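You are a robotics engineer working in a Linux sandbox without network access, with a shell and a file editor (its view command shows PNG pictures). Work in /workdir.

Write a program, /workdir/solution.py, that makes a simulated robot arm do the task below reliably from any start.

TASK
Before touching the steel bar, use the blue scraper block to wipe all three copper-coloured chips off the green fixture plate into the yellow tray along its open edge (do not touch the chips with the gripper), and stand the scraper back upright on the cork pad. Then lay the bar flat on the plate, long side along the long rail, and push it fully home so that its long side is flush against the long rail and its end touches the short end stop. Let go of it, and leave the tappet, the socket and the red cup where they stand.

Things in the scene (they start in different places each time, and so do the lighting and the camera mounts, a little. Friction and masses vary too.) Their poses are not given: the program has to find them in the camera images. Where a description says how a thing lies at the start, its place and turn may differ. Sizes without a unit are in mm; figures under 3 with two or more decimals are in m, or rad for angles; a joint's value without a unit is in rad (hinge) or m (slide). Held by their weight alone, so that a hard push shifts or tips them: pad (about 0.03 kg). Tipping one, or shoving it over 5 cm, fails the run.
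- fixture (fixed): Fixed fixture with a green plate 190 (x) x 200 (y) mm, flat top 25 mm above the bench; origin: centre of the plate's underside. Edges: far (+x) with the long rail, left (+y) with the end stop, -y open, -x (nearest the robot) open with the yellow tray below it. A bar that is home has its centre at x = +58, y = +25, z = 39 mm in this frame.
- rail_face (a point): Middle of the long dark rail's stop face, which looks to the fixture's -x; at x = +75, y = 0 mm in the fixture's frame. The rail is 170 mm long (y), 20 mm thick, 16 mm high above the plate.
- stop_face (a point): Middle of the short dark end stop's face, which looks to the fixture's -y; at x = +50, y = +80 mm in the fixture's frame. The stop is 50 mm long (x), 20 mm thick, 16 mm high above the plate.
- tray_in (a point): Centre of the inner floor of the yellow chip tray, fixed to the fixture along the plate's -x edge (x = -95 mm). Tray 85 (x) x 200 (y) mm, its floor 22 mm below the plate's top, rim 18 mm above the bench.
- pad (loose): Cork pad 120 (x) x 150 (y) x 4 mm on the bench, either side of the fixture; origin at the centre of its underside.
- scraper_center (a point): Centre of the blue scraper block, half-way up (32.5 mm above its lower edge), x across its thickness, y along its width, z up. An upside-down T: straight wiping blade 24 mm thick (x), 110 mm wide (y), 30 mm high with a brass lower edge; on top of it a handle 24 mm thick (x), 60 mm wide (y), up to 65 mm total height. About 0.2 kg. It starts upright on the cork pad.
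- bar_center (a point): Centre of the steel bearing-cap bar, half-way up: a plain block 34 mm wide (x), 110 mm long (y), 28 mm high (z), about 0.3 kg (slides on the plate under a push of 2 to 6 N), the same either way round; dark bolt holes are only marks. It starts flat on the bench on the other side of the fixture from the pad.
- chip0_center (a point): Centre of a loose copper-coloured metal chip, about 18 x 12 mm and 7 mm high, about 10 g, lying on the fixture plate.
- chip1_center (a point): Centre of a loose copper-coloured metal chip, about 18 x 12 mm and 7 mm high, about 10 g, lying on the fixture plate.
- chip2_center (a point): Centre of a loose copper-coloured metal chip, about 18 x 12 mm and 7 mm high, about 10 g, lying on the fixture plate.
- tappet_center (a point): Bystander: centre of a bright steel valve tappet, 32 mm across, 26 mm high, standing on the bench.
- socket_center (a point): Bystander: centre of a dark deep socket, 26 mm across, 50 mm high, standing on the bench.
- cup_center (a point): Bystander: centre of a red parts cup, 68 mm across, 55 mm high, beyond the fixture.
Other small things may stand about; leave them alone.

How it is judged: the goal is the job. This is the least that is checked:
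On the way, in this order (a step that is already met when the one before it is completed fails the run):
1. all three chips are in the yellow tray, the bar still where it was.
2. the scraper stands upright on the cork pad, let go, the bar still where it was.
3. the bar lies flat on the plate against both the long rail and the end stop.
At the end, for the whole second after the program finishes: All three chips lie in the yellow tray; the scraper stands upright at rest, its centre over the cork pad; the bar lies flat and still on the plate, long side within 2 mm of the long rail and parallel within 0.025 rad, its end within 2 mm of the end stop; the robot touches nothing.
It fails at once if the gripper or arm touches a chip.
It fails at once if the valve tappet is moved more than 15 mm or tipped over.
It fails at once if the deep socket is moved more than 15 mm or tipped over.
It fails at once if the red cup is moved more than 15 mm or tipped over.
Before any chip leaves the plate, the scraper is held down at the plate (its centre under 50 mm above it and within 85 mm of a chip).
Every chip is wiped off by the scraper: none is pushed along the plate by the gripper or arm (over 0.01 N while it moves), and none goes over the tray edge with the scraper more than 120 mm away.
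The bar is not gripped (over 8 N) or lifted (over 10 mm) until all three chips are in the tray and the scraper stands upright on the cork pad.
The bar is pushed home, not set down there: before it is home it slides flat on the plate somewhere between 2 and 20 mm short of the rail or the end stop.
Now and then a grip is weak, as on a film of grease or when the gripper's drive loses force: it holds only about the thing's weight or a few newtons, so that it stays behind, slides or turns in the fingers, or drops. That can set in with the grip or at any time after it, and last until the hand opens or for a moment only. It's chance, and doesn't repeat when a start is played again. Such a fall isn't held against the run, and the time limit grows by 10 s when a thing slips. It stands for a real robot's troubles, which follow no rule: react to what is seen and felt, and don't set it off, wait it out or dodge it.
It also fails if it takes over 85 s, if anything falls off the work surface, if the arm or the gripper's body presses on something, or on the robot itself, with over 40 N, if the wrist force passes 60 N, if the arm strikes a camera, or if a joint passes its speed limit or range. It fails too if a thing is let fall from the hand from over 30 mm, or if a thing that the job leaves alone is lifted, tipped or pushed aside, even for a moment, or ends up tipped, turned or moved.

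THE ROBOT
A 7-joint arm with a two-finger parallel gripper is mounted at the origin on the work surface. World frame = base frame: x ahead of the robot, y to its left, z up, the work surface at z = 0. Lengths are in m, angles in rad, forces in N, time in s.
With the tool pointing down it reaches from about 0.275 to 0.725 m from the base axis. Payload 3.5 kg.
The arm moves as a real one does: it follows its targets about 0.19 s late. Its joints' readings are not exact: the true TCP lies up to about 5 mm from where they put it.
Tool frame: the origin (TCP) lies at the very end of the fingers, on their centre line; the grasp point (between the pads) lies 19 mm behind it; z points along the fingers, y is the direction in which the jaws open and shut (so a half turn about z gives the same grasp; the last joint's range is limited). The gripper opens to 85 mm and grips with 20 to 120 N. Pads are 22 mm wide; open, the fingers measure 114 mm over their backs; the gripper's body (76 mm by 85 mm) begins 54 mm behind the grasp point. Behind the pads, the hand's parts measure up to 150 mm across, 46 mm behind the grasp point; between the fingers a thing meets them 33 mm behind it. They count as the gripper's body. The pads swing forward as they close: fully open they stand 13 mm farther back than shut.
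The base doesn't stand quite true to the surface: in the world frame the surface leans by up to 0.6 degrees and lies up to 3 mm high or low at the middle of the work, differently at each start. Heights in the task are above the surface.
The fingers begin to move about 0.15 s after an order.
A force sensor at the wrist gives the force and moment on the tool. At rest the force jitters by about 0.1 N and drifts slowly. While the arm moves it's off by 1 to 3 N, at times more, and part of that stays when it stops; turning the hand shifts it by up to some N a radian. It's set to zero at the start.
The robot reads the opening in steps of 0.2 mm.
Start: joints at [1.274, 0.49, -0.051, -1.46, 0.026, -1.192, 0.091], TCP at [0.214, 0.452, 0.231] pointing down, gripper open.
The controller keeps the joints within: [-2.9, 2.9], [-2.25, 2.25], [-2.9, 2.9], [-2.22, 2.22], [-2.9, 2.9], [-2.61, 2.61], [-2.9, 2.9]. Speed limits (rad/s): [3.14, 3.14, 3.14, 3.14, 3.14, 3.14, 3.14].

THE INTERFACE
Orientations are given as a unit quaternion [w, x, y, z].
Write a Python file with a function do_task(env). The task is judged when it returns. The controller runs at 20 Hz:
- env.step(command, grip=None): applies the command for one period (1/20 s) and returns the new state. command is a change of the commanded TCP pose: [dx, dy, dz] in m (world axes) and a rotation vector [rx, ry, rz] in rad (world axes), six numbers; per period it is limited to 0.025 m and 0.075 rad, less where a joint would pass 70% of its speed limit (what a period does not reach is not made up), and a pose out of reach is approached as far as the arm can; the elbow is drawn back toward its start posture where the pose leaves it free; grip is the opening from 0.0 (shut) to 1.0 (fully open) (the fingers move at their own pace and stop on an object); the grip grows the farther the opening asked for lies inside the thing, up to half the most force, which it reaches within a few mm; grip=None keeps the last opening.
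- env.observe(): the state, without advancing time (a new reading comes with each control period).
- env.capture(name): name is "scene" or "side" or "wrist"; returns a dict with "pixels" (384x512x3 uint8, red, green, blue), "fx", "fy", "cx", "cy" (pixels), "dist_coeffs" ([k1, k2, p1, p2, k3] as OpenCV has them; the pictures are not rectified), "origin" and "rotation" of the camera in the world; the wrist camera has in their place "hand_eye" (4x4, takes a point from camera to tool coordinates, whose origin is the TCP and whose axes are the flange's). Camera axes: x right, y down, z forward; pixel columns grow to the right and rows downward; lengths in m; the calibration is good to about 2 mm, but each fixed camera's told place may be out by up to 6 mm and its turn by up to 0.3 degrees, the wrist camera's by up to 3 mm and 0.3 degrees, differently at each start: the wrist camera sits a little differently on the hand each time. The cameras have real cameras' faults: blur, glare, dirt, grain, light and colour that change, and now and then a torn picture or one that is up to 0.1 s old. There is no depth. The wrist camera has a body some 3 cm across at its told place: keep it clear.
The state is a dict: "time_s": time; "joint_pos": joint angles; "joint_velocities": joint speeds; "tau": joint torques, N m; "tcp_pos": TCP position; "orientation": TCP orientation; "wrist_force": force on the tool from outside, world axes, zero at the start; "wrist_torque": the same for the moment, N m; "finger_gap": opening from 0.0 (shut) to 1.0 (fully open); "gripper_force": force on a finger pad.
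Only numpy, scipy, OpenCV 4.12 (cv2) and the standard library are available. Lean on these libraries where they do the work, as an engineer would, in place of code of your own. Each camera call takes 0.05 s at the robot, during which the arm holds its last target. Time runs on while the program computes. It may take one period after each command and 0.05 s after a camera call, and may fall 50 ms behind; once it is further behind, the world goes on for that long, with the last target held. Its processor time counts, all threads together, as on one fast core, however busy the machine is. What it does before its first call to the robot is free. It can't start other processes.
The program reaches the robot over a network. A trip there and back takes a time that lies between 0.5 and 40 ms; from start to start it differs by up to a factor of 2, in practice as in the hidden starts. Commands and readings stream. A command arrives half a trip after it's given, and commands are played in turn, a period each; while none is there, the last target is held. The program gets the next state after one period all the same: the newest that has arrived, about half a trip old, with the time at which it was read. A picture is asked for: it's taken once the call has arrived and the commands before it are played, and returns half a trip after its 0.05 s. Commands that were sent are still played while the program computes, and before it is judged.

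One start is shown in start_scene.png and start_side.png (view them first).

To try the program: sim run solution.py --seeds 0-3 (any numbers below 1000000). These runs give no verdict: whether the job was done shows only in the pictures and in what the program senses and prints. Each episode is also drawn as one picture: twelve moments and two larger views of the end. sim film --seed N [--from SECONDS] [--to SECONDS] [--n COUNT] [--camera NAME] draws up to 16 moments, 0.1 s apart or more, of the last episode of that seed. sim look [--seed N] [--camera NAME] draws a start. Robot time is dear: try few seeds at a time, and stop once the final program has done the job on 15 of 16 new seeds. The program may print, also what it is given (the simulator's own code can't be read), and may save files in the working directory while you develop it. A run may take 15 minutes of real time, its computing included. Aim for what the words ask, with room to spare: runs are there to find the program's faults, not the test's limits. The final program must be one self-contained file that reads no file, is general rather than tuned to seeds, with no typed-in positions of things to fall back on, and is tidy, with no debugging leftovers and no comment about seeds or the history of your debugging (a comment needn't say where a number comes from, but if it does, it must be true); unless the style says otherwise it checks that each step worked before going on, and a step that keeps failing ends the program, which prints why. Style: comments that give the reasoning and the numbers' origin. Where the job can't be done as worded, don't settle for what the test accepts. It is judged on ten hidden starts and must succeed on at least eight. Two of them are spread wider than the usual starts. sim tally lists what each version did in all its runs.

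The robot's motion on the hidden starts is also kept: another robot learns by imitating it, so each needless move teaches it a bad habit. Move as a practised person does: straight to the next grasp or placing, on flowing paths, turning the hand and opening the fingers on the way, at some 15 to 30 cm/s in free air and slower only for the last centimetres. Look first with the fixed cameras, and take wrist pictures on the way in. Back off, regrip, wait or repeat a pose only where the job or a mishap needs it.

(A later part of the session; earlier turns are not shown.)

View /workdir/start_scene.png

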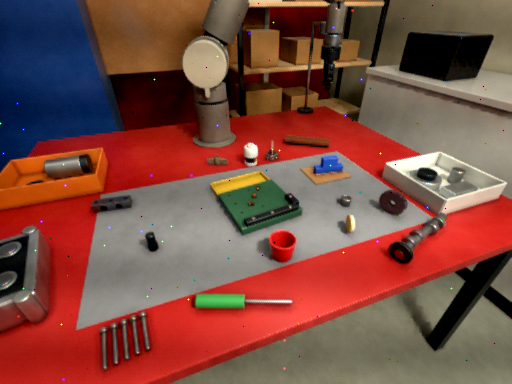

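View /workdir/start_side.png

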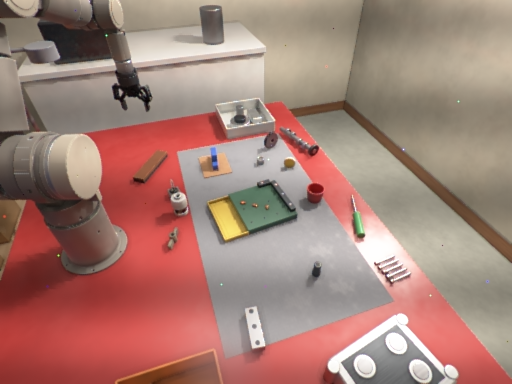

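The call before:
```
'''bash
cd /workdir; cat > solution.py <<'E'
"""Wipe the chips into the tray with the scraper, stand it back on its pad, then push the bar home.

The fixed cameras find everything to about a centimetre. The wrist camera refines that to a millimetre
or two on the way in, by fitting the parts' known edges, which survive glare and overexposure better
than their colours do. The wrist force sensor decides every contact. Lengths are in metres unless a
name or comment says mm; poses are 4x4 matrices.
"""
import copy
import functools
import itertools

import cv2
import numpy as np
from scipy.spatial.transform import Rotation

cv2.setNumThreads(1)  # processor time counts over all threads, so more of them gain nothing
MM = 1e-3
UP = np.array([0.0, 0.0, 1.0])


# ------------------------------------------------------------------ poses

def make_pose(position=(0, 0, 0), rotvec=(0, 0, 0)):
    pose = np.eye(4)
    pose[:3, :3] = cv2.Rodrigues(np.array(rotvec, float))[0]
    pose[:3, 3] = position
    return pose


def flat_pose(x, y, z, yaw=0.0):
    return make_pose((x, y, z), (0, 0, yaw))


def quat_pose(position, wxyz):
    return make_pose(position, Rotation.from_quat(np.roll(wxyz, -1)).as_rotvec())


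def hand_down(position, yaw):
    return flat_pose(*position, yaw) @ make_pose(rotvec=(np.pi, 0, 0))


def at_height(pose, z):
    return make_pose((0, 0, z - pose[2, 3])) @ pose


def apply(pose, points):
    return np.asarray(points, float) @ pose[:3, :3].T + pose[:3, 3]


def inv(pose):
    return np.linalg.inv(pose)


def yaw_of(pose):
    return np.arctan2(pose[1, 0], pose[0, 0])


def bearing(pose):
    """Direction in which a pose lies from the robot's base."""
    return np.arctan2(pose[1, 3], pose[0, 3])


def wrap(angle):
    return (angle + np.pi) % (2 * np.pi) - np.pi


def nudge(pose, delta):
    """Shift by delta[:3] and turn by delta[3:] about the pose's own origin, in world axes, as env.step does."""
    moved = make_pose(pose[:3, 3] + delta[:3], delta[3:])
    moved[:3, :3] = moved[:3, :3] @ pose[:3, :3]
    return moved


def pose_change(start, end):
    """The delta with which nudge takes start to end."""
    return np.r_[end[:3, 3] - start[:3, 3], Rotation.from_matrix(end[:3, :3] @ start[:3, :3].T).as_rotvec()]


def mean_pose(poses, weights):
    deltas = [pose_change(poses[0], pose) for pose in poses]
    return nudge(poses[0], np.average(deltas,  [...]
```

        across = along[:, ::-1] * (1, -1)
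        # Pixels by which each edge moves across itself per unit of shift and of turn.
        shift = np.stack([((view.project(points + MM * axis) - pixels) * across).sum(1) / MM for axis in np.eye(3)], 1)
        self.jacobian = np.hstack([shift, np.cross(points - pose[:3, 3], shift)])
        half = int(np.ceil((reach * scale[keep].max() / MM + 2) / self.SUB))
        self.offsets = np.arange(-half, half + 1) * self.SUB
        wide = np.arange(-half - 2, half + 3) * self.SUB
        line = (pixels[:, None] + across[:, None] * wide[:, None]).astype(np.float32)
        along = along.astype(np.float32)[:, None]
        image = view.blueness if shape.blue else view.image
        colour = np.atleast_3d(sum(  # three parallel lines, against grain
            cv2.remap(image, line + k * along, None, cv2.INTER_LINEAR, borderMode=cv2.BORDER_REPLICATE)
            for k in (-1.3, 0, 1.3)) / 3)
        self.contrast = np.linalg.norm(colour[:, 4:] - colour[:, :-4], axis=2)
        self.contrast *= cv2.remap(view.free, line[:, 2:-2].copy(), None, cv2.INTER_NEAREST)
        # Saturating, so that a few glaring edges cannot outvote many faint ones.
        self.strength = self.contrast / (self.contrast + 30)

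    def score(self, deltas, tolerance):
        """Summed edge strength for each change of pose, forgiving misses of about `tolerance` half pixels."""
        table = cv2.GaussianBlur(cv2.dilate(self.strength, np.ones((1, 2 * tolerance - 1), np.uint8)),
                                 (4 * tolerance + 1, 1), tolerance / 1.5)
        columns = np.rint((self.jacobian @ deltas.T) / self.SUB).astype(np.int32) + len(self.offsets) // 2
        return np.take_along_axis(table, columns.clip(0, len(self.offsets) - 1), axis=1).sum(0)

    def peaks(self, delta, width):
        """Offset and weight of the best edge within about `width` pixels of where `delta` puts each point."""
        c = self.contrast
        peak = (c[:, 1:-1] >= c[:, :-2]) & (c[:, 1:-1] > c[:, 2:])
        miss = self.offsets[1:-1] - (self.jacobian @ delta)[:, None]
        merit = peak * self.strength[:, 1:-1] ** 2 * np.exp(-0.5 * (miss / width) ** 2)
        rows, best = np.arange(self.count), merit.argmax(1)
        left, mid, right = c[rows, best], c[rows, best + 1], c[rows, best + 2]
        vertex = (0.5 * (right - left) / np.maximum(2 * mid - left - right, 1e-3)).clip(-0.5, 0.5)
        return self.offsets[best + 1] + vertex * self.SUB, merit[rows, best]


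def edges_in(shape, pose, views, reach):
    """Edges for each view that shows enough of the shape to say anything."""
    return [edges for edges in (Edges(shape, pose, view, reach) for view in views) if edges.count >= 15]


def search(shape, pose, views, reach):
    """The best pose within about `reach` (three shifts, three turns), so that refine starts at the right edges.

    A beam search: a grid of 4 pixels over the whole range, then finer grids round the best few.
    """
    radius = np.linalg.norm(shape.points, axis=1).max()
    found = edges_in(shape, pose, views, np.linalg.norm(reach[:3]) + 0.7 * radius * np.linalg.norm(reach[3:]))
    if not found:
        return pose
    pixel = 1 / np.sqrt(np.mean(found[0].jacobian ** 2, axis=0) + 1e-9)  # change per pixel of edge movement
    counts = np.round(np.array(reach) / (4 * pixel)).astype(int)
    deltas = np.array(list(itertools.product(*(range(-n, n + 1) for n in counts)))) * 4 * pixel
    around = np.array(list(itertools.product(*((-1, 0, 1) if r else (0,) for r in reach)))) * pixel
    for step, keep in ((2, 16), (1, 6)):
        best = deltas[np.argsort(-sum(edges.score(deltas, 2 * step) for edges in found))[:keep]]
        deltas = (best[:, None] + step * around).reshape(-1, 6)
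    return nudge(pose, deltas[sum(edges.score(deltas, 1) for edges in found).argmax()])


def refine(shape, pose, views, slack, widths=(2.5, 1.2)):
    """Reweighted least squares on the edges; `slack` is the spread of the first guess in its six freedoms.

    Returns the pose and its support: the mean weight of the edge points, 0 where the picture has no such edges.
    """
    total, support = np.zeros(6), 0.0
    stiffness = np.diag(1 / np.square(slack))
    for width in widths:
        found = edges_in(shape, pose, views, 2.5 * width * MM)
        if not found:
            return pose, 0.0
        jacobian, delta = np.vstack([edges.jacobian for edges in found]), np.zeros(6)
        for _ in range(4):
            offset, weight = np.hstack([edges.peaks(delta, width) for edges in found])
            weighted = jacobian.T * weight
            delta = np.linalg.solve(weighted @ jacobian + stiffness, weighted @ offset - stiffness @ total)
        pose, total, support = nudge(pose, delta), total + delta, weight.mean()
    return pose, support


def fit(shape, guess, views, shift, rise, turn, tilt=1e-4):
    """Pose and support of a shape known to within `shift` sideways, `rise` in height, `turn` in yaw and `tilt`."""
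    pose = search(shape, guess, views, [shift, shift, rise, 0, 0, turn])
    return refine(shape, pose, views, [shift, shift, max(rise, 0.1 * MM), tilt, tilt, turn])


def fit_each(shape, guess, views, shift, turn):
    """A shape on the bench as each fixed camera sees it (they disagree), their mean, and the best support."""
    poses, supports = zip(*(fit(shape, guess, [view], shift, 0, turn) for view in views))
    return poses, mean_pose(poses, np.square(supports)), max(supports)


# ------------------------------------------------------------------ finding things without a guess

class Plan:
    """A patch of the bench in which flat patterns (given in mm) are scored at every place and yaw."""
    STEP = 2.5 * MM
    MARGIN = 100  # cells; more than the largest pattern's radius

    def __init__(self, centre, size, degrees):
        self.centre, self.size, self.yaws = np.array(centre), np.array(size), np.radians(degrees)
        self.shape = tuple(int(round(length / self.STEP)) + 1 for length in size)
        self.cells = self.centre - self.size / 2 + self.STEP * np.stack(np.indices(self.shape), -1)

    def picture(self, view, height):
        return view.plan(flat_pose(*self.centre, height), self.size, self.STEP)

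    def gather(self, layer, points, yaw):
        """The layer's value at each of a pattern's points, for every place of the pattern."""
        layer = cv2.copyMakeBorder(layer.astype(np.float32), *[self.MARGIN] * 4, cv2.BORDER_CONSTANT)
        offsets = np.asarray(points) * MM @ flat_pose(0, 0, 0, yaw)[:2, :2].T
        return [layer[i:i + self.shape[0], j:j + self.shape[1]]
                for i, j in self.MARGIN + np.round(offsets / self.STEP).astype(int)]

    def outline(self, view, height, xs, ys):
        """Score, 0 to 1, for a grid of straight edges at these x and y."""
        image, free = self.picture(view, height)
        image = cv2.GaussianBlur(image, None, 0.8)
        gx, gy = cv2.Sobel(image, -1, 0, 1, scale=0.25), cv2.Sobel(image, -1, 1, 0, scale=0.25)
        xx, xy, yy = (cv2.transform(p, np.ones((1, 3))) * free for p in (gx * gx, gx * gy, gy * gy))

        def spread(ends):
            return np.linspace(ends[0], ends[-1], max((ends[-1] - ends[0]) // 14, 3) + 2)[1:-1]

        sides = list(itertools.product(xs, spread(ys))), list(itertools.product(spread(xs), ys))
        scores = []
        for yaw in self.yaws:
            c, s = float(np.cos(yaw)), float(np.sin(yaw))
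            energy = c * c * xx + 2 * c * s * xy + s * s * yy
            across = np.sqrt(np.abs(energy)), np.sqrt(np.abs(xx + yy - energy))
            # An edge counts only by as much as it runs the right way, so clutter and grain score little.
            values = [value for a, b, points in zip(across, across[::-1], sides)
                      for value in self.gather(np.maximum(a - b, 0) / (a + 20), points, yaw)]
            scores.append(sum(values) / len(values))
        return np.array(scores)

    def spots(self, view, height, radius, patterns):
        """Score, 0 to 1, for a dark round spot at every point of one of the patterns."""
        image, free = self.picture(view, height)
        sigma = 0.7 * radius * MM / self.STEP  # the blur at which a disc curves most
        shade = cv2.GaussianBlur(np.log(cv2.cvtColor(image, cv2.COLOR_RGB2GRAY) + 25), None, sigma)
        xx, xy, yy = (cv2.Sobel(shade, -1, i, 2 - i, scale=sigma ** 2 / 4) for i in range(3))
        # The smaller curvature is positive only in a spot, not along a line or an edge.
        spot = np.maximum((xx + yy) / 2 - np.hypot((xx - yy) / 2, xy), 0) * free
        spot = cv2.dilate(spot / (spot + 0.02), np.ones((3, 3), np.uint8))
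        return np.array([np.max([np.min(self.gather(spot, points, yaw), axis=0) for points in patterns], axis=0)
                         for yaw in self.yaws])

    def tint(self, view, height, high, low, xs, ys):
        """Score, 0 to 1, for a rectangle in which the `high` colour channels all exceed the `low` ones."""
        image, free = self.picture(view, height)
        high, low = image[..., high].min(-1), image[..., low].max(-1)
        layer = cv2.blur((4 * (high - low) / (high + low + 40)).clip(0, 1) * free, (7, 7))
        points = list(itertools.product(*(np.linspace(a, b, 9)[1::2] for a, b in (xs, ys))))
        return np.array([sum(self.gather(layer, points, yaw)) / len(points) for yaw in self.yaws])

    def best(self, scores, height, count=1, allowed=True):
        """The best few poses, at least 4 cm apart, on which the views' scores agree."""
        # Each score is widened by a centimetre, as that is how far the fixed cameras can disagree.
        total = sum(0.8 * np.array([cv2.dilate(layer, np.ones((4, 4), np.uint8)) for layer in score]) + 0.2 * score
                    for score in scores)
        best, poses = total.max(0) * allowed, []
        for _ in range(count):
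            i, j = np.unravel_index(best.argmax(), self.shape)
            poses.append(flat_pose(*self.cells[i, j], height, self.yaws[total[:, i, j].argmax()]))
            cv2.circle(best, (int(j), int(i)), 16, 0, -1)
        return poses


RED, GREEN, BLUE = 0, 1, 2


def find_fixture(views):
    """The outline of plate and tray, green beside yellow, anywhere ahead of the robot within its reach."""
    plan = Plan((0.55, 0), (0.5, 0.7), np.arange(-48, 49, 4))
    scores = [plan.outline(view, 23 * MM, (-182, -95, 95), (-100, 100))
              + 0.5 * plan.tint(view, PLATE_TOP, [GREEN], [RED, BLUE], (-95, 75), (-100, 100))
              + 0.3 * plan.tint(view, 10 * MM, [RED, GREEN], [BLUE], (-180, -95), (-100, 100)) for view in views]
    return fit_each(FIXTURE, plan.best(scores, 0)[0], views, 10 * MM, 0.05)


def find_bars(views, plan, ground, count, allowed=True):
    """Likely poses of the bar lying at height `ground`. It is often grey on grey, so its marks count heavily."""
    top, middle = ground + 28 * MM, ground + 14 * MM
    scores = [plan.outline(view, top, (-17, 17), (-55, 55))
              + 0.5 * plan.spots(view, top, 6.5, [BAR_TOP_MARKS])
              + 0.4 * plan.spots(view, middle, 10, BAR_SIDE_MARKS)
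              - 0.25 * plan.tint(view, top, [RED], [BLUE], (-17, 17), (-55, 55))  # steel is not brown or red
              for view in views]
    return plan.best(scores, middle, count, allowed)


def blue_blob(view):
    """Mask of the bluest thing on the part of the bench that the arm can reach."""
    bench = view.covered([box_mm((200, 800), (-600, 600), (30, 30))], np.eye(4)) > 0
    blue = cv2.GaussianBlur(view.blueness, None, 0.8) * bench
    smooth = cv2.blur(blue, (7, 7))
    peak = np.unravel_index(smooth.argmax(), smooth.shape)
    floor = np.percentile(blue[bench], 80)  # the light itself may be bluish
    labels = cv2.connectedComponents((blue > floor + 0.35 * (smooth[peak] - floor)).astype(np.uint8))[1]
    return ((labels == labels[peak]) & (labels > 0)).astype(np.uint8)


def centroid(mask):
    moments = cv2.moments(mask)
    return np.array([moments["m10"], moments["m01"]]) / max(moments["m00"], 1)


def find_scrapers(views, attitudes, count):
    """The few attitudes (poses with a height) whose silhouette best covers the blue blob, each moved onto it."""
    blobs = [blue_blob(view) for view in views]
    centres = [centroid(blob) for blob in blobs]
    ranked = []
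    for attitude in attitudes:
        middle = apply(attitude, (0, 0, 28 * MM))
        poses, overlaps = [], []
        for view, blob, centre in zip(views, blobs, centres):
            seen = view.on_level(centre, middle[2])
            pose = make_pose(seen - middle) @ attitude
            pose = make_pose(seen - view.on_level(centroid(view.covered(SCRAPER.boxes, pose)), middle[2])) @ pose
            mask = view.covered(SCRAPER.boxes, pose)
            poses.append(pose)
            overlaps.append(np.count_nonzero(mask & blob) / max(np.count_nonzero(mask | blob), 1))
        ranked.append((sum(overlaps), mean_pose(poses, np.array(overlaps) ** 4)))
    return [pose for _, pose in sorted(ranked, key=lambda pair: -pair[0])[:count]]


def find_chips(sights):
    """The three most copper-coloured places on the plate, from (view, fixture pose in it) pairs.

    Returns rows of x, y (fixture frame) and strength.
    """
    total, seen = 0, 0
    for view, fixture in sights:
        view = view.without(FIXTURE.boxes[1:3], fixture, 3 * MM)
        image, free = view.plan(fixture @ flat_pose(0, 0, PLATE_TOP + 4 * MM), (0.19, 0.2), MM)
        red, *others = cv2.split(cv2.GaussianBlur(image, None, 1.0))
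        copper = 0.25
        for other in others:
            # Redder than the plate round it (which glare may turn white), and redder than grey.
            ratio = (red - other) / (red + other + 60)
            plate = cv2.medianBlur((ratio[::2, ::2] * 127 + 128).astype(np.uint8), 31)
            plate = (cv2.resize(plate, ratio.shape[::-1]).astype(np.float32) - 128) / 127
            copper = np.minimum(copper, np.minimum(ratio - plate, 2 * ratio + 0.04))
        usable = cv2.erode(free.astype(np.uint8), np.ones((7, 7), np.uint8))
        total = total + cv2.blur(np.maximum(copper, 0), (7, 7)) * usable
        seen = seen + usable
    evidence = total / np.maximum(seen, 1)
    evidence[:6] = evidence[:, :6] = evidence[:, -6:] = 0  # the tray and the bench show along the rims
    chips = []
    for _ in range(3):
        i, j = np.unravel_index(evidence.argmax(), evidence.shape)
        chips.append(((i - 95) * MM, (j - 100) * MM, evidence[i, j]))
        cv2.circle(evidence, (int(j), int(i)), 13, 0, -1)
    return np.array(chips)


# ------------------------------------------------------------------ the arm

DT = 0.05
LAG = 0.2  # the arm follows its target this late
START_TARGET = (0.214, 0.452, 0.231)  # the robot's stated start; the arm itself sags up to 6 mm from it
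STROKE = 85 * MM
FREE_SPEED, TURN_SPEED = 0.27, 1.1  # m/s, rad/s; the controller allows 0.5 and 1.5
TOUCH_SPEED = 0.012  # with the lag and about 10 N/mm of stiffness (measured), a touch peaks near 20 N
FIRM_GRIP = 20  # N; a sound grip reads about 60


class Mishap(Exception):
    """A step went wrong in a way that looking again and retrying may mend."""


class GiveUp(Exception):
    """The job cannot be finished."""


class Arm:
    """Motion, touch and pictures. Moves are added into one queue of steps, so overlapping ones blend."""

    def __init__(self, env):
        self.env = env
        self.state = env.observe()
        self.target = hand_down(START_TARGET, yaw_of(self.pose))
        self.queue = np.zeros((0, 6))
        self.last_step = np.zeros(6)
        self.opening = STROKE
        self.gripped = None  # the fingers' gap on the thing in hand, if there is one
        self.readings = [self.reading()]
        self.unloaded = self.reading()  # the force sensor just before the latest touch
        self.free_steps = 0  # steps since the last contact that was meant
        self.hand_eye = None
        self.resync(10 * MM)

    @property
    def pose(self):
        return quat_pose(self.state["tcp_pos"], self.state["orientation"])

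    @property
    def goal(self):
        return nudge(self.target, self.queue.sum(0))

    @property
    def gap(self):
        return self.state["finger_gap"] * STROKE

    @property
    def firm(self):
        return self.state["gripper_force"] > FIRM_GRIP

    def reading(self):
        return np.r_[self.state["wrist_force"], self.state["wrist_torque"]]

    def load(self):
        """Force and moment of the present contact. The sensor drifts, so it is zeroed before each touch."""
        return self.reading() - self.unloaded

    def add(self, delta, cruise, ramp):
        """Queue a change of pose that takes `cruise` seconds at full speed, with smooth ramps at both ends."""
        bell = np.sin(np.linspace(0, np.pi, round(ramp / DT) + 2))[1:-1]
        profile = np.convolve(np.ones(max(round(cruise / DT), 1)), bell)
        self.queue = np.pad(self.queue, ((0, max(len(profile) - len(self.queue), 0)), (0, 0)))
        self.queue[:len(profile)] += np.outer(profile / profile.sum(), delta)

    def move(self, pose, speed=FREE_SPEED, ramp=0.6):
        """Queue a straight move from where the queued motion ends. A short one never reaches full speed."""
        delta = pose_change(self.goal, pose)
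        cruise = max(np.linalg.norm(delta[:3]) / speed, np.linalg.norm(delta[3:]) / TURN_SPEED)
        if cruise < ramp:
            cruise = ramp = max(np.sqrt(cruise * ramp), 0.15)
        self.add(delta, cruise, ramp)

    def rise(self, height):
        if height > self.goal[2, 3] + 3 * MM:
            self.move(at_height(self.goal, height), 0.18, 0.45)

    def brake(self):
        self.queue = np.outer([0.75, 0.5, 0.25], self.last_step)

    def ease(self, share):
        """Drop the queued motion and take back a share of the target's lead over the arm, and so of a contact force."""
        self.queue = np.r_[share * (self.pose[:3, 3] - self.target[:3, 3]), 0, 0, 0][None]
        self.free_steps = 0
        self.tick()
        self.last_step = np.zeros(6)

    def resync(self, tolerance=6 * MM):
        """At rest: catch up with steps the controller has dropped. Joint friction alone leaves up to 4 mm."""
        error = pose_change(self.target, self.pose)
        if np.linalg.norm(error[:3]) > tolerance or np.linalg.norm(error[3:]) > 0.03:
            self.target = self.pose

    def tick(self, shift=(0, 0, 0), turn=0.0):
        """Play one period of the queue, plus a shift and a turn about the vertical."""
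        step = self.queue[:1].sum(0) + np.r_[shift, 0, 0, turn]
        self.queue, self.last_step, self.target = self.queue[1:], step, nudge(self.target, step)
        self.state = self.env.step(step, self.opening / STROKE)
        self.readings.append(self.reading())
        self.free_steps += 1
        if self.gripped and self.gap < self.gripped - 5 * MM:
            self.gripped = None
            raise Mishap("it slipped out of the fingers")

    def run(self, lead=0.0):
        """Play the queue, in free air, until `lead` seconds before its end (or after it, if negative)."""
        for _ in range(len(self.queue) - round(lead / DT)):
            self.tick()
            jolt = np.linalg.norm((self.reading() - np.median(self.readings[-10:], axis=0))[:3])
            if self.free_steps > 16 and jolt > 14:  # moving alone disturbs the sensor by about 3 N
                self.ease(1.0)
                raise Mishap("the hand bumped into something")

    def run_for(self, seconds):
        self.run(len(self.queue) * DT - seconds)

    def lower(self, height, doubt):
        """Go down until a touch is felt, which is expected within `doubt` of this TCP height. True if it was."""
        speed = max(-self.last_step[2] / DT, 0)
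        self.unloaded = np.median(self.readings[-4:], axis=0)
        while self.pose[2, 3] > height - doubt - 3 * MM and self.target[2, 3] > height - doubt - 10 * MM:
            room = self.goal[2, 3] - height - doubt
            speed = min(speed + 0.02, np.clip(TOUCH_SPEED + 5 * room, TOUCH_SPEED, 0.12))
            self.tick(-speed * DT * UP)
            if self.load()[2] > (3.5 if speed < 0.03 else 7):
                self.ease(0.6)
                return True
            if self.pose[2, 3] > height + doubt:
                self.unloaded = np.median(self.readings[-5:], axis=0)
        self.ease(0.6)
        return False

    def press(self, force, floor):
        """The step in height that keeps the held thing pressed down with this force, not going below `floor`."""
        self.free_steps = 0
        load = self.load()[2]
        # 0.02 mm per N and step is about half the gain at which the lag would make it oscillate.
        step = -0.17 * MM if load < 1.5 else min(0.02 * MM * (load - force), 0.5 * MM)
        return UP * (step if self.pose[2, 3] > floor else max(step, 0))

    def close(self):
        """Shut the fingers until they stand still on something or have had ample time to."""
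        self.opening = 0.0
        for count in range(14):
            before = self.gap
            self.tick()
            if count > 3 and before - self.gap < 0.3 * MM and self.firm:
                break
        self.free_steps = 0

    def release(self, opening):
        """Open the fingers, waiting only until they are under way: the next move starts a lag later anyway."""
        start = self.gap
        self.gripped, self.opening = None, opening
        for _ in range(12):
            self.tick()
            if self.gap > start + 3 * MM:
                break
        self.free_steps = 0

    def fixed_views(self, frames):
        """Both fixed cameras; the median of several frames removes grain and a torn one."""
        views = []
        for name in ("scene", "side"):
            shots = [self.env.capture(name) for _ in range(frames)]
            shot = dict(shots[0], pixels=np.median([each["pixels"] for each in shots], axis=0).astype(np.uint8))
            views.append(View(shot, quat_pose(shot["origin"], shot["rotation"])))
        return views

    def calibrate(self):
        """Correct the wrist camera's told place, a few mm out, by where it sees the open finger pads."""
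        shot = self.env.capture("wrist")
        views = [View(shot, shot["hand_eye"]).without([box_mm((-20, 20), (-70, 70), (-90, -54))], np.eye(4))]
        usual = make_pose((-2.5 * MM, 0, 0))  # the mean offset measured over a dozen starts
        pads = search(PADS, usual, views, [3.5 * MM] * 3 + [0] * 3)
        pads, support = refine(PADS, pads, views, [3 * MM] * 3 + [1e-5] * 3)
        if support < 0.1 or np.abs(pose_change(usual, pads)).max() > 4 * MM:  # more than the mount can be out
            pads = usual
        self.hand_eye = inv(pads) @ shot["hand_eye"]

    def look(self):
        """A wrist picture without the hand itself, and the TCP pose from which it was taken."""
        before = self.pose
        shot = self.env.capture("wrist")
        self.state = self.env.observe()
        tool = mean_pose([before, self.pose], [2, 1])  # it is taken early in the call
        half = self.gap / 2 / MM
        tip = -0.2 * max(half - 15, 0)  # the pads draw back as they open
        # Pad, knuckle and outer link of each finger, and the palm, as they show in the picture.
        parts = [box_mm(x, side * (half + np.array(y)), z) for side in (-1, 1) for x, y, z in (
            ((-12, 12), (0.5, 14), (-50, tip)), ((-14, 14), (1, 36), (-85, -44)), ((-14, 14), (20, 60), (-95, -68)))]
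        parts.append(box_mm((-19, 19), (-43, 43), (-110, -88)))
        return View(shot, tool @ self.hand_eye).without(parts, tool), tool


# ------------------------------------------------------------------ the job

TRAVEL_HEIGHT = 0.135  # of the empty hand's TCP: clears the scraper and the bottles and cans on the bench
CARRY_HEIGHT = 0.068  # of a carried thing's underside: clears the 50 mm socket, yet a drop stays short
OPENING = 62 * MM  # 14 mm to spare on each side of the bar; fully open would only sweep a wider path
SCRAPER_GRIP = 35 * MM  # TCP above the blade's edge: most of the handle in the pads, fingers far above the chips
BAR_GRIP = 6 * MM  # TCP above the bar's centre: 8 mm of it in the pads, fingertips 4 mm above the rail
BAR_SHORT = 12 * MM  # the bar is laid down this far from the rail and the stop, and pushed from there
TWIST_LIMIT = 2.5  # rad between the hand's yaw and its bearing; the last joint stops at 2.9
SEEN = {FIXTURE: 0.2, SCRAPER: 0.22, BAR: 0.3}  # least support of a true wrist fit; typical is twice that
CHIP_SEEN = 0.05  # least strength of a chip; typical is 0.15 to 0.25
ATTEMPTS = 4


class Job:
    """What is known about the scene, and the steps of the task."""

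    def __init__(self, env):
        self.arm = Arm(env)
        self.place = {}  # shape -> its pose in the arm's world when it last lay or stood
        self.held = None  # the pose, in the tool frame, of the thing last gripped
        self.slipped = False  # whether that thing has moved in the fingers since
        self.stand = None  # where the scraper stood on the pad
        self.chips = None  # x, y in the fixture's frame of those on the plate; None if they need a new look
        self.fixture_seen = None  # the fixture as each fixed camera sees it
        self.other_bars = []  # the fixed cameras' next best candidates

    def say(self, text):
        print(f"{self.arm.state['time_s']:5.1f} s  {text}")

    def run(self):
        self.survey()
        first_sight = self.place[FIXTURE]
        self.persist(self.clear_plate, SCRAPER)
        # By now the wrist camera has shown how far the fixed cameras' world is from the arm's.
        correction = self.place[FIXTURE][:3, 3] - first_sight[:3, 3]
        self.place[BAR] = make_pose(correction) @ self.place[BAR]
        self.persist(self.seat_bar, BAR)

    def persist(self, step, shape):
        """Do a step; after a mishap find its part again and carry on from there, a few times at most."""
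        for attempt in range(ATTEMPTS):
            try:
                if attempt:
                    self.recover(shape)
                return step()
            except Mishap as mishap:
                self.say(f"{step.__name__}: {mishap}")
        self.arm.brake()
        self.arm.run()
        raise GiveUp(f"{step.__name__} failed {ATTEMPTS} times")

    # ---- looking

    def survey(self):
        self.arm.calibrate()
        views = self.arm.fixed_views(3)
        self.fixture_seen, fixture, support = find_fixture(views)
        if support < SEEN[FIXTURE]:
            raise GiveUp("the fixed cameras do not show the fixture")
        chips = find_chips(zip(views, self.fixture_seen))
        if chips[:, 2].min() < CHIP_SEEN / 2:
            raise GiveUp("the fixed cameras do not show three chips on the plate")
        on_pad = [flat_pose(0, 0, 4 * MM, yaw) for yaw in np.radians(np.arange(-90, 90, 6))]
        _, scraper, support = fit_each(SCRAPER, find_scrapers(views, on_pad, 1)[0], views, 15 * MM, 0.12)
        if support < SEEN[SCRAPER] / 2:
            raise GiveUp("the fixed cameras do not show the scraper")
        # The bar lies on the other side of the fixture, its centre well beyond the plate's edge.
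        side = -np.sign(apply(inv(fixture), scraper[:3, 3])[1])
        plan = Plan((0.5, fixture[1, 3] + side * 0.35), (0.6, 0.6), np.arange(-90, 90, 7.5))
        beside = side * ((plan.cells - fixture[:2, 3]) @ fixture[:2, 1]) > 0.12
        bar, *self.other_bars = (fit_each(BAR, pose, views, 10 * MM, 0.08)[1]
                                 for pose in find_bars(views, plan, 0, 3, beside))
        self.place = {FIXTURE: fixture, SCRAPER: scraper, BAR: bar}
        self.chips = chips[:, :2]

    def see(self, shape, shift, rise, turn):
        """Update a thing's place from the wrist camera; a second picture covers for a torn one."""
        for _ in range(2):
            pose, support = fit(shape, self.place[shape], [self.arm.look()[0]], shift, rise, turn)
            if support > SEEN[shape]:
                self.place[shape] = levelled(pose)
                return self.place[shape]
        raise Mishap("it is not where it was expected")

    def see_held(self, shape):
        """Check in a wrist picture that the held thing has not slid or turned. Returns the rest of the picture."""
        for _ in range(2):
            view, tool = self.arm.look()
            on_hand = copy.copy(view)
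            on_hand.pose = self.arm.hand_eye
            # Between flat pads it can only slide along them and turn about the jaws' axis.
            pose = search(shape, self.held, [on_hand], [12 * MM, 0, 24 * MM, 0, 0, 0])
            pose, support = refine(shape, pose, [on_hand], [5 * MM, MM, 5 * MM, 0.003, 0.01, 0.01])
            moved = np.linalg.norm(pose[:3, 3] - self.held[:3, 3])
            # Fits of a thing that has not moved scatter by up to 5 mm (scraper) and 2 mm (bar).
            if support > SEEN[shape] and moved < (8 * MM if shape is SCRAPER else 3 * MM):
                break
        else:
            self.slipped = True
            if support > SEEN[shape]:
                self.held = make_pose(pose[:3, 3] - self.held[:3, 3]) @ self.held
        return view.without(shape.boxes, tool @ self.held, 3 * MM)

    def see_fixture(self, view, shift):
        pose, support = fit(FIXTURE, self.place[FIXTURE], [view], shift, shift / 2, 0.02, 0.003)
        if support > SEEN[FIXTURE]:
            self.place[FIXTURE] = levelled(pose)
        return support > SEEN[FIXTURE]

    def see_chips(self):
        """Look for chips on the plate with all three cameras, the scraper in hand."""
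        self.arm.run(-LAG)
        sights = [(self.see_held(SCRAPER), self.place[FIXTURE])]
        hand = [box_mm((-40, 40), (-75, 75), (-400, -45)), box_mm((-12, 12), (-30, 30), (-45, 0))]
        for view, fixture in zip(self.arm.fixed_views(1), self.fixture_seen):
            tool = fixture @ inv(self.place[FIXTURE]) @ self.arm.pose
            sights.append((view.without(hand, tool).without(SCRAPER.boxes, tool @ self.held, 6 * MM), fixture))
        chips = find_chips(sights)
        self.chips = chips[chips[:, 2] > CHIP_SEEN, :2]

    # ---- handling

    def top_grip(self, shape, height, destination):
        """The tool's pose on a thing taken from above across its thickness.

        Of the two ways round, it is the one with the smaller turn that keeps the last joint in range at both ends.
        """
        if abs(wrap(yaw_of(self.place[shape]) - yaw_of(destination))) > np.pi / 2:
            self.place[shape] = self.place[shape] @ HALF_TURN

        def cost(grip):
            start, end = self.place[shape] @ grip, destination @ grip
            turn = wrap(yaw_of(end) - yaw_of(start))
            twist = max(abs(yaw_of(start) - bearing(start)), abs(yaw_of(start) + turn - bearing(end)))
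            return abs(yaw_of(start) - yaw_of(self.arm.goal)) + 20 * max(twist - TWIST_LIMIT, 0)

        return min((hand_down((0, 0, height), turn) for turn in (np.pi / 2, -np.pi / 2)), key=cost)

    def cross_to(self, pose, lead):
        """Move across to a pose, curving out of a rise that is still under way once most of it is done."""
        arm = self.arm
        while arm.goal[2, 3] - arm.target[2, 3] > 25 * MM:
            arm.run_for(DT)
        turn = yaw_of(pose) - yaw_of(arm.goal)
        if abs(turn) > 3:  # the short way round might run the last joint into its stop
            arm.move(nudge(arm.goal, np.r_[0, 0, 0, 0, 0, turn / 2]))
            arm.run(0.6)
        arm.move(pose)
        arm.run(lead)

    def pick(self, shape, grip, width, opening=OPENING):
        """Come in along the fingers' direction, correcting twice from wrist pictures, and take hold."""
        arm = self.arm

        def short_of(pose, distance):
            return pose @ grip @ flat_pose(0, 0, -distance)

        pose = self.place[shape]
        self.held = None
        arm.rise(TRAVEL_HEIGHT)
        self.cross_to(short_of(pose, max(TRAVEL_HEIGHT - (pose @ grip)[2, 3], 0.08)), lead=1.0)
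        arm.opening = opening
        arm.run(0.3)
        arm.move(short_of(pose, 14 * MM), 0.12, 0.5)
        arm.run_for(0.4)  # now the hand only sinks, so a late picture costs no accuracy sideways
        pose = self.see(shape, 20 * MM, 8 * MM, 0.2)
        arm.move(short_of(pose, 14 * MM), 0.08, 0.3)
        arm.run(0.4)
        arm.move(short_of(pose, 2 * MM), 0.04, 0.3)
        arm.run(-DT)
        arm.resync()
        pose = self.see(shape, 4 * MM, 8 * MM, 0.03)  # close up and nearly at rest: this one settles the height
        arm.move(pose @ grip, 0.03, 0.15)
        arm.run(DT)
        arm.close()
        if not arm.firm and arm.gap > width / 2:
            self.say("the grip is weak; taking hold again")
            arm.release(width + 16 * MM)
            arm.run(-LAG)
            arm.close()
        if not arm.firm or abs(arm.gap - width) > 4 * MM:
            arm.release(opening)
            raise Mishap(f"no firm grip on it (gap {arm.gap / MM:.0f} mm)")
        # The pads have squared the thing up and centred it between them.
        x, _, z = (inv(arm.pose) @ pose)[:3, 3]
        self.held = make_pose((x, 0, z) - inv(grip)[:3, 3]) @ inv(grip)
        self.slipped, arm.gripped = False, arm.gap

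    def lift(self, shape):
        """Start lifting, and check after the first centimetre that the thing comes along."""
        arm = self.arm
        start, ground = arm.pose[2, 3], shape.lowest(arm.pose @ self.held)
        arm.rise(start + max(self.place[FIXTURE][2, 3] + CARRY_HEIGHT - ground, 35 * MM))
        while arm.pose[2, 3] < start + 10 * MM and len(arm.queue):
            arm.run_for(DT)
        self.see_held(shape)
        if self.slipped:
            arm.brake()
            arm.lower(arm.pose[2, 3] + ground - shape.lowest(arm.pose @ self.held), 5 * MM)
            arm.release(arm.gap + 20 * MM)
            raise Mishap("it slid in the fingers as it was lifted")

    def put_down(self, shape, where, doubt, on_fixture):
        """Carry the held thing to the pose `where()` and lower it until it touches. True if that was felt."""
        arm = self.arm
        height = self.place[FIXTURE][2, 3] + CARRY_HEIGHT - shape.lowest(where())
        self.cross_to(make_pose(height * UP) @ where() @ inv(self.held), lead=0.3)
        # The descent starts gently, as a thing that has slid down in the fingers would land early.
        arm.move(make_pose(-10 * MM * UP) @ arm.goal, 0.04, 0.25)
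        arm.run(DT)
        view = self.see_held(shape)
        if on_fixture:
            arm.tick(-1.5 * MM * UP)
            if not (self.see_fixture(view, 16 * MM) or self.see_fixture(self.see_held(shape), 25 * MM)):
                raise Mishap("the wrist camera does not show the fixture")
        tool = where() @ inv(self.held)
        arm.move(at_height(tool, arm.goal[2, 3]), 0.06, 0.2)
        return arm.lower(tool[2, 3], doubt + 8 * MM * self.slipped)

    # ---- the scraper

    def clear_plate(self):
        arm = self.arm
        if not arm.gripped:
            if self.place[SCRAPER][2, 2] < np.cos(np.radians(45)):
                self.right_scraper()
            if self.chips is not None and not len(self.chips) and self.scraper_stands():
                return
            self.pick(SCRAPER, self.top_grip(SCRAPER, SCRAPER_GRIP, self.place[FIXTURE]), 24 * MM)
            if self.stand is None:
                self.stand = self.place[SCRAPER]
            self.lift(SCRAPER)
        if self.chips is None:
            self.see_chips()
        for _ in range(ATTEMPTS):
            if len(self.chips):
                self.wipe()
        if len(self.chips):
            raise GiveUp(f"{len(self.chips)} chip(s) still on the plate after {ATTEMPTS} strokes")
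        self.say("the plate is clear")
        self.put_down(SCRAPER, lambda: self.stand, 3 * MM, on_fixture=False)
        self.place[SCRAPER] = arm.pose @ self.held
        arm.release(OPENING)
        arm.rise(TRAVEL_HEIGHT)
        arm.run(0.5)
        self.see(SCRAPER, 8 * MM, 10 * MM, 0.06)
        if not self.scraper_stands():
            raise Mishap("it does not stand on its spot on the pad")
        self.say("the scraper stands on its pad")

    def scraper_stands(self):
        """Upright within 2 cm of where it stood at first, which is near the middle of the 120 x 150 mm pad."""
        pose = self.place[SCRAPER]
        return pose[2, 2] > 0.99 and np.linalg.norm(pose[:2, 3] - self.stand[:2, 3]) < 20 * MM

    def stroke_start(self):
        """The blade's pose behind as many chips as one stroke takes."""
        x, y = self.chips.T
        taken = y < y.min() + 86 * MM  # leaves 12 mm of the 110 mm blade beyond the outer chips
        middle = (y[taken].max() + y[taken].min()) / 2
        # Half a chip, half the blade and 12 mm of room behind the last chip, but 5 mm short of the rail.
        behind = min(x[np.abs(y - middle) < 68 * MM].max() + 35 * MM, 58 * MM)
        if behind > 7 * MM:  # level with the end stop: keep the blade's end 6 mm from it
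            middle = min(middle, 19 * MM)
        return self.place[FIXTURE] @ flat_pose(behind, middle, PLATE_TOP)

    def wipe(self):
        """One stroke, lightly pressed on the plate, to the tray's edge; then lift and look for chips left."""
        arm = self.arm
        touched = self.put_down(SCRAPER, self.stroke_start, 4 * MM, on_fixture=True)
        if self.slipped or not touched or not arm.firm:
            self.place[SCRAPER] = arm.pose @ self.held
            arm.release(arm.gap + 20 * MM)
            raise Mishap("the grip is too weak to wipe with")
        fixture, floor = self.place[FIXTURE], arm.pose[2, 3] - 4 * MM
        # The blade's face ends 7 mm past the edge, its centre still over the plate should the grip fail there.
        length = (inv(fixture) @ arm.pose @ self.held)[0, 3] - (PLATE_EDGE + 5 * MM)
        arm.move(make_pose(-length * fixture[:3, 0]) @ arm.goal, 0.10, 0.3)
        # Joint friction makes the TCP dip about 2 mm (measured) as the shoulder reverses into the stroke.
        arm.add(np.r_[1.5 * MM * UP, 0, 0, 0], 0.1, 0.1)
        self.chips = None
        while len(arm.queue) > 1:
            arm.tick(arm.press(5, floor))
            if np.linalg.norm(arm.load()[:2]) > 20:
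                arm.ease(1.0)
                raise Mishap("the blade has caught on something")
        arm.rise(arm.goal[2, 3] + CARRY_HEIGHT - PLATE_TOP)
        arm.run(0.15)
        chips = find_chips([(self.see_held(SCRAPER), fixture)])
        if chips[:, 2].max() > CHIP_SEEN or self.slipped:
            self.see_chips()
        else:
            self.chips = chips[:0, :2]

    def right_scraper(self):
        """Take the toppled scraper across its handle and stand it on the pad by tilting the hand.

        The hand leans 15 degrees at the grasp and 62 the other way at the pad; any flatter and the camera would
        near the bench. The scraper rocks upright through the last 13 degrees (it would tip over at 25).
        """
        arm = self.arm
        if self.place[SCRAPER][2, 0] < 0:
            self.place[SCRAPER] = self.place[SCRAPER] @ HALF_TURN
        if self.place[SCRAPER][2, 0] < np.cos(np.radians(50)):
            raise GiveUp("the scraper has fallen on its end or its head")
        grip = make_pose((-6 * MM, 0, 48 * MM), (0, -np.radians(90 + 15), 0))
        grip = min((grip, grip @ HALF_TURN),
                   key=lambda g: abs(yaw_of(self.place[SCRAPER] @ g) - bearing(self.place[SCRAPER])))
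        self.pick(SCRAPER, grip, 60 * MM, STROKE)
        # Leaning sideways, away from the fixture, keeps the wrist far from its singular pose and from the plate.
        lean = bearing(self.stand) + np.copysign(np.pi / 2, self.stand[1, 3] - self.place[FIXTURE][1, 3])
        spot = flat_pose(*self.stand[:3, 3], lean)
        lying, rocking = (spot @ make_pose(rotvec=(0, -np.radians(angle), 0)) @ inv(self.held) for angle in (90, 13))
        arm.rise(0.11)
        self.cross_to(make_pose(rocking[:3, 3] - lying[:3, 3] + 0.06 * UP) @ lying, lead=0.1)
        arm.move(make_pose(0.04 * UP) @ rocking)
        arm.run(-LAG)
        arm.resync()
        arm.move(make_pose(0.02 * UP) @ rocking, 0.06, 0.3)
        arm.run(0.2)
        arm.lower(rocking[2, 3] + 3 * MM, 8 * MM)
        self.held, self.place[SCRAPER] = None, spot
        arm.release(STROKE)
        arm.run(-0.3)
        arm.move(make_pose(0.02 * UP) @ arm.goal @ flat_pose(0, 0, -0.06), 0.15, 0.45)
        arm.run(0.2)
        arm.move(self.viewpoint(spot[:3, 3]))
        arm.run(-LAG)
        arm.resync()
        self.see(SCRAPER, 25 * MM, 8 * MM, 0.15)

    # ---- the bar

    def seat_bar(self):
        arm = self.arm
        if not arm.gripped:
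            self.pick(BAR, self.top_grip(BAR, BAR_GRIP, self.place[FIXTURE] @ BAR_HOME), 34 * MM)
            self.other_bars = []
            self.lift(BAR)
        short = BAR_HOME @ flat_pose(-BAR_SHORT, -BAR_SHORT, 0)
        touched = self.put_down(BAR, lambda: self.place[FIXTURE] @ short, 2.5 * MM, on_fixture=True)
        pushed = touched and arm.firm and self.push_home()
        self.place[BAR] = arm.pose @ self.held
        # If the bar has slid up between the pads, the far finger is beside the rail and has little room to open.
        arm.release(arm.gap + (24 if pushed else 8) * MM)
        arm.rise(arm.goal[2, 3] + 0.06)
        arm.run(-LAG)
        for _ in range(2):
            view, _ = arm.look()
            self.see_fixture(view.without(BAR.boxes, self.place[BAR], 3 * MM), 5 * MM)
            home = self.place[FIXTURE] @ BAR_HOME
            bar, support = fit(BAR, home, [view], 8 * MM, 0, 0.05)
            gaps, skew = -(inv(home) @ bar)[:2, 3], yaw_of(inv(home) @ bar)
            report = f"{gaps[0] / MM:.1f} mm from the rail, {gaps[1] / MM:.1f} mm from the stop, {skew:.3f} rad askew"
            # Inside the task's 2 mm and 0.025 rad; the picture is good to about 0.5 mm and 0.007 rad.
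            if support > SEEN[BAR] and np.abs(gaps).max() < 1.5 * MM and abs(skew) < 0.018:
                self.say(f"the bar is home: {report}")
                return
        raise Mishap(f"it is not home: {report}")

    def push_home(self):
        """Slide the held bar over the plate into the corner. True if both the rail and the stop push back."""
        arm = self.arm
        home, axes = self.place[FIXTURE] @ BAR_HOME, self.place[FIXTURE][:3, :2]
        floor = arm.pose[2, 3] - 2.5 * MM
        speed, steady = np.zeros(2), 0
        for _ in range(70):
            left = -(inv(home) @ arm.pose @ self.held)[:2, 3]
            against = -arm.load()[:3] @ axes
            # 9 N is more than the sliding friction; where the camera says there is still a gap, insist on more.
            wanted = np.where(left > 2 * MM, 16, 9)
            # Brisk while there is a gap, then by force; 0.7 mm/s per N suits the arm's 3 N/mm sideways (measured).
            brisk = np.minimum(5 * (left - LAG * speed), 0.025)
            by_force = 0.7 * MM * (wanted - against)
            speed = np.minimum(speed + 0.008, np.where(against < 7, np.maximum(brisk, by_force), by_force))
            # A corner that meets the rail first twists the wrist; yielding to that lays the side flush.
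            twist = arm.load()[5]
            turn = 0.0015 * (twist - np.clip(twist, -0.12, 0.12)) * (against[0] > 3)
            arm.tick(axes @ speed * DT + arm.press(6, floor), turn)
            steady = steady + 1 if np.all(against > wanted - 2) else 0
            if steady == 3 or left.min() < -6 * MM:
                break
        arm.ease(0.6)  # else the hand would spring forward as the fingers open
        return steady == 3 and left.max() < 3 * MM

    # ---- after a mishap

    def viewpoint(self, point):
        """A level pose of the hand from which the wrist camera sees a point clear of the fingers."""
        return hand_down((*point[:2], TRAVEL_HEIGHT + 0.03), yaw_of(self.arm.goal)) @ flat_pose(-0.03, 0, 0)

    def recover(self, shape):
        """Get clear and, unless the thing is still in hand, find out how it lies from two wrist pictures."""
        arm = self.arm
        near = (self.place[shape] if self.held is None else arm.pose @ self.held)[:3, 3]
        arm.brake()
        if arm.gripped:
            arm.rise(arm.goal[2, 3] + min(0.03, TRAVEL_HEIGHT - arm.goal[2, 3]))
            arm.run()
            return
        if shape is SCRAPER and self.held is not None and self.chips is not None and len(self.chips):
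            self.chips = None  # a falling scraper may have scattered them
        self.held = None
        above = self.viewpoint(near)
        arm.rise(above[2, 3])
        arm.run(0.4)
        arm.opening = OPENING
        # The first picture is taken 7 cm to one side, toward the base: two places give height and tilt.
        aside = above @ flat_pose(0, -np.copysign(0.07, above[:2, 1] @ near[:2]), 0)
        views = []
        for pose in (aside, above):
            self.cross_to(pose, lead=-LAG)
            arm.resync()
            views.append(arm.look()[0])
        pose, support = self.search_dropped(shape, views[::-1], near)
        if support > SEEN[shape]:
            self.place[shape] = levelled(pose)
        elif shape is BAR and self.other_bars:
            self.place[BAR] = self.other_bars.pop(0)
        else:
            self.place[shape] = pose
            raise Mishap("it cannot be made out near where it was lost")

    def search_dropped(self, shape, views, near):
        """Pose and support of a thing that may lie on the bench, on the plate, or aslant over an edge."""
        grounds = self.place[FIXTURE][2, 3] + np.array([0, 13, 26]) * MM
        if shape is SCRAPER:
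            lying = make_pose((0, 0, 12 * MM), (0, np.pi / 2, 0))
            yaws = np.radians(np.arange(0, 360, 12))
            attitudes = [flat_pose(0, 0, z, yaw) @ lying for z in grounds for yaw in yaws]
            attitudes += [flat_pose(0, 0, z, yaw) for z in grounds for yaw in yaws[:15]]
            guesses = find_scrapers(views, attitudes, 5)
        else:
            plan = Plan(near[:2], (0.36, 0.36), np.arange(-90, 90, 7.5))
            guesses = [pose for z in grounds for pose in find_bars(views, plan, z, 2)]
        fits = []
        for guess, slant in itertools.product(guesses, np.radians([0, -18, 18])):
            pose = search(shape, guess @ make_pose(rotvec=(slant, 0, 0)), views, [10 * MM] * 3 + [0, 0, 0.07])
            fits.append(refine(shape, pose, views, [10 * MM] * 3 + [0.3] * 3, (6, 4, 2.5, 1.2)))
        return max(fits, key=lambda result: result[1])


def do_task(env):
    try:
        Job(env).run()
    except GiveUp as reason:
        print(f"Stopped: {reason}.")
E
cat > rp.py <<'E'
import pickle,numpy as np
from solution import *
np.set_printoptions(suppress=True,linewidth=200)
def fmt(pose):
    return "%s %s" % ((pose[:3, 3] / MM).round(1), np.degrees(Rotation.from_matrix(pose[:3, :3]).as_euler("xyz")).round(1))
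def draw(v,items,z=3):
    im=cv2.resize(v.image.clip(0,255).astype(np.uint8)[...,::-1],None,fx=z,fy=z,interpolation=cv2.INTER_CUBIC)
    for sh,p in items:
        for u in v.project(apply(p,sh.seen_from(apply(inv(p),v.pose[:3,3]))[0])): cv2.circle(im,tuple(int(a) for a in (u+.5)*z),1,(255,0,255),-1)
    return im
class Fake:
    def __init__(s,p): s.p=p
    def capture(s,n): return s.p[1]
    def observe(s): return s.p[3]
def load(tag):
    log,pics=pickle.load(open('data/run_%s.pkl'%tag,'rb'))
    arm=Arm(Fake(pics[0]));arm.calibrate()
    def look(t):
        p=min((p for p in pics if p[0]=='wrist'),key=lambda p:abs(p[3]['time_s']-t))
        arm.env.p=p;arm.state=p[2];return arm.look()
    return log,pics,arm,look
E
cat > t10.py <<'E'
from rp import *
import glob,time
fs=sorted(glob.glob('data/g*.pkl'),key=lambda f:int(f.split('g')[1].split('_')[0]))
class E:
    def __init__(s,d): s.d=d;s.k=0
    def observe(s): return s.d['s']
    def capture(s,n): s.k+=1;return s.d[n][s.k%3]
P=lambda p:'(%d %d %d)'%(*(p[:2,3]*1e3),np.degrees(yaw_of(p)))
for f in fs:
    d=pickle.load(open(f,'rb'));j=Job(E(d));t=time.process_time();j.survey()
    print(f[5:8],round(time.process_time()-t,2),*[P(j.place[k]) for k in(FIXTURE,SCRAPER,BAR)],(j.chips*1e3).round().tolist(),((j.arm.hand_eye-d['wrist'][0]['hand_eye'])[:3,3]*1e3).round(1))
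for tag,F,t1,t2 in(('13253',(542,-107.1,-4.6,2.9),9.7,13.4),('13249',(602.5,75.8,.3,-11.5),9,13.2),('13251',(588,-37.3,-4.5,-5.7),7.6,11.5),('13254',(560.5,-32.5,-1.3,-2.9),7.6,10.9),('16672',(610.8,78.3,-2,-6.8),9.2,12.6),('16835',(563.4,59.8,-4.5,8.8),7.1,10.4)):
    log,pics,arm,look=load(tag);F=flat_pose(*np.array(F[:3])*MM,np.radians(F[3]))
    H=flat_pose(0,0,.034)@inv(hand_down((0,0,0),np.pi/2))
    print(tag,[(find_chips([(v.without(SCRAPER.boxes,tool@H,.003),F)])*1e3).round().tolist() for v,tool in map(look,(t1,t2))])
E
OPENBLAS_NUM_THREADS=1 python3 t10.py
```

```text
g0_ 0.68 (604 83 -13) (467 -185 16) (591 330 -35) [[-60.0, 5.0], [-25.0, -34.0], [-40.0, 37.0]] [ 3.  -0.2  2.2]
g1_ 0.92 (570 -83 -11) (461 -372 0) (356 376 -10) [[-15.0, -32.0], [-29.0, 3.0], [8.0, 28.0]] [3.8 0.1 0.3]
g2_ 0.81 (638 -47 12) (534 -427 -16) (499 373 -6) [[-9.0, 31.0], [-37.0, -34.0], [-45.0, -1.0]] [3.  2.7 0.5]
g3_ 0.59 (549 -110 2) (479 -412 -20) (395 386 3) [[-17.0, -29.0], [-22.0, 27.0], [5.0, -3.0]] [1.2 0.5 1.8]
g4_ 0.51 (599 79 -12) (489 -221 2) (441 304 13) [[-29.0, 31.0], [6.0, -37.0], [6.0, 2.0]] [ 2.5  0.  -0. ]
g5_ 0.52 (592 -36 -5) (442 260 -4) (538 -391 -5) [[0.0, 25.0], [-30.0, -28.0], [-49.0, 3.0]] [ 2.5 -0.  -0. ]
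g6_ 0.58 (563 -30 -3) (487 318 -10) (566 -300 32) [[-23.0, 25.0], [-53.0, -25.0], [-61.0, 1.0]] [ 1.8 -0.4  2.5]
g7_ 0.51 (609 81 -7) (503 -271 23) (483 291 -5) [[-5.0, -28.0], [-55.0, 4.0], [-32.0, 28.0]] [1.6 1.5 1.3]
g8_ 0.58 (571 52 8) (483 327 -6) (377 -288 -29) [[-57.0, -2.0], [-20.0, -29.0], [-56.0, 29.0]] [2.6 1.7 0.6]
g9_ 0.51 (612 -73 8) (495 302 11) (360 -261 -38) [[3.0, 31.0], [-7.0, 4.0], [-12.0, -29.0]] [ 1.6 -0.5  1.3]
g10 0.72 (616 -50 -10) (475 -307 0) (363 239 0) [[-8.0, -32.0], [-44.0, 30.0], [0.0, -2.0]] [ 0.2  2.5 -1.8]
g11 0.66 (638 -69 -13) (516 259 -3) (451 -325 -7) [[-29.0, -28.0], [-21.0, 26.0], [-55.0, 3.0]] [ 4.4 -0.2 -0.5]
13253 [[[-24.0, 27.0, 250.0], [-19.0, -31.0, 250.0], [5.0, -2.0, 250.0]], [[-95.0, -100.0, 0.0], [-95.0, -100.0, 0.0], [-95.0, -100.0, 0.0]]]
13249 [[[4.0, 6.0, 250.0], [5.0, -27.0, 250.0], [-27.0, 36.0, 246.0]], [[37.0, -94.0, 6.0], [-95.0, -100.0, 0.0], [-95.0, -100.0, 0.0]]]
13251 [[[-52.0, 7.0, 250.0], [-36.0, -25.0, 250.0], [-3.0, 35.0, 250.0]], [[35.0, -91.0, 5.0], [-72.0, 7.0, 5.0], [23.0, -61.0, 2.0]]]
13254 [[[-26.0, 23.0, 250.0], [-61.0, -5.0, 213.0], [-53.0, -26.0, 199.0]], [[23.0, -68.0, 2.0], [-95.0, -100.0, 0.0], [-95.0, -100.0, 0.0]]]
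16672 [[[-59.0, 0.0, 250.0], [-31.0, 28.0, 250.0], [-6.0, -22.0, 177.0]], [[62.0, -70.0, 1.0], [-95.0, -100.0, 0.0], [-95.0, -100.0, 0.0]]]
16835 [[[-21.0, -27.0, 236.0], [-54.0, 35.0, 173.0], [-55.0, 3.0, 99.0]], [[-95.0, -100.0, 0.0], [-95.0, -100.0, 0.0], [-95.0, -100.0, 0.0]]]
```

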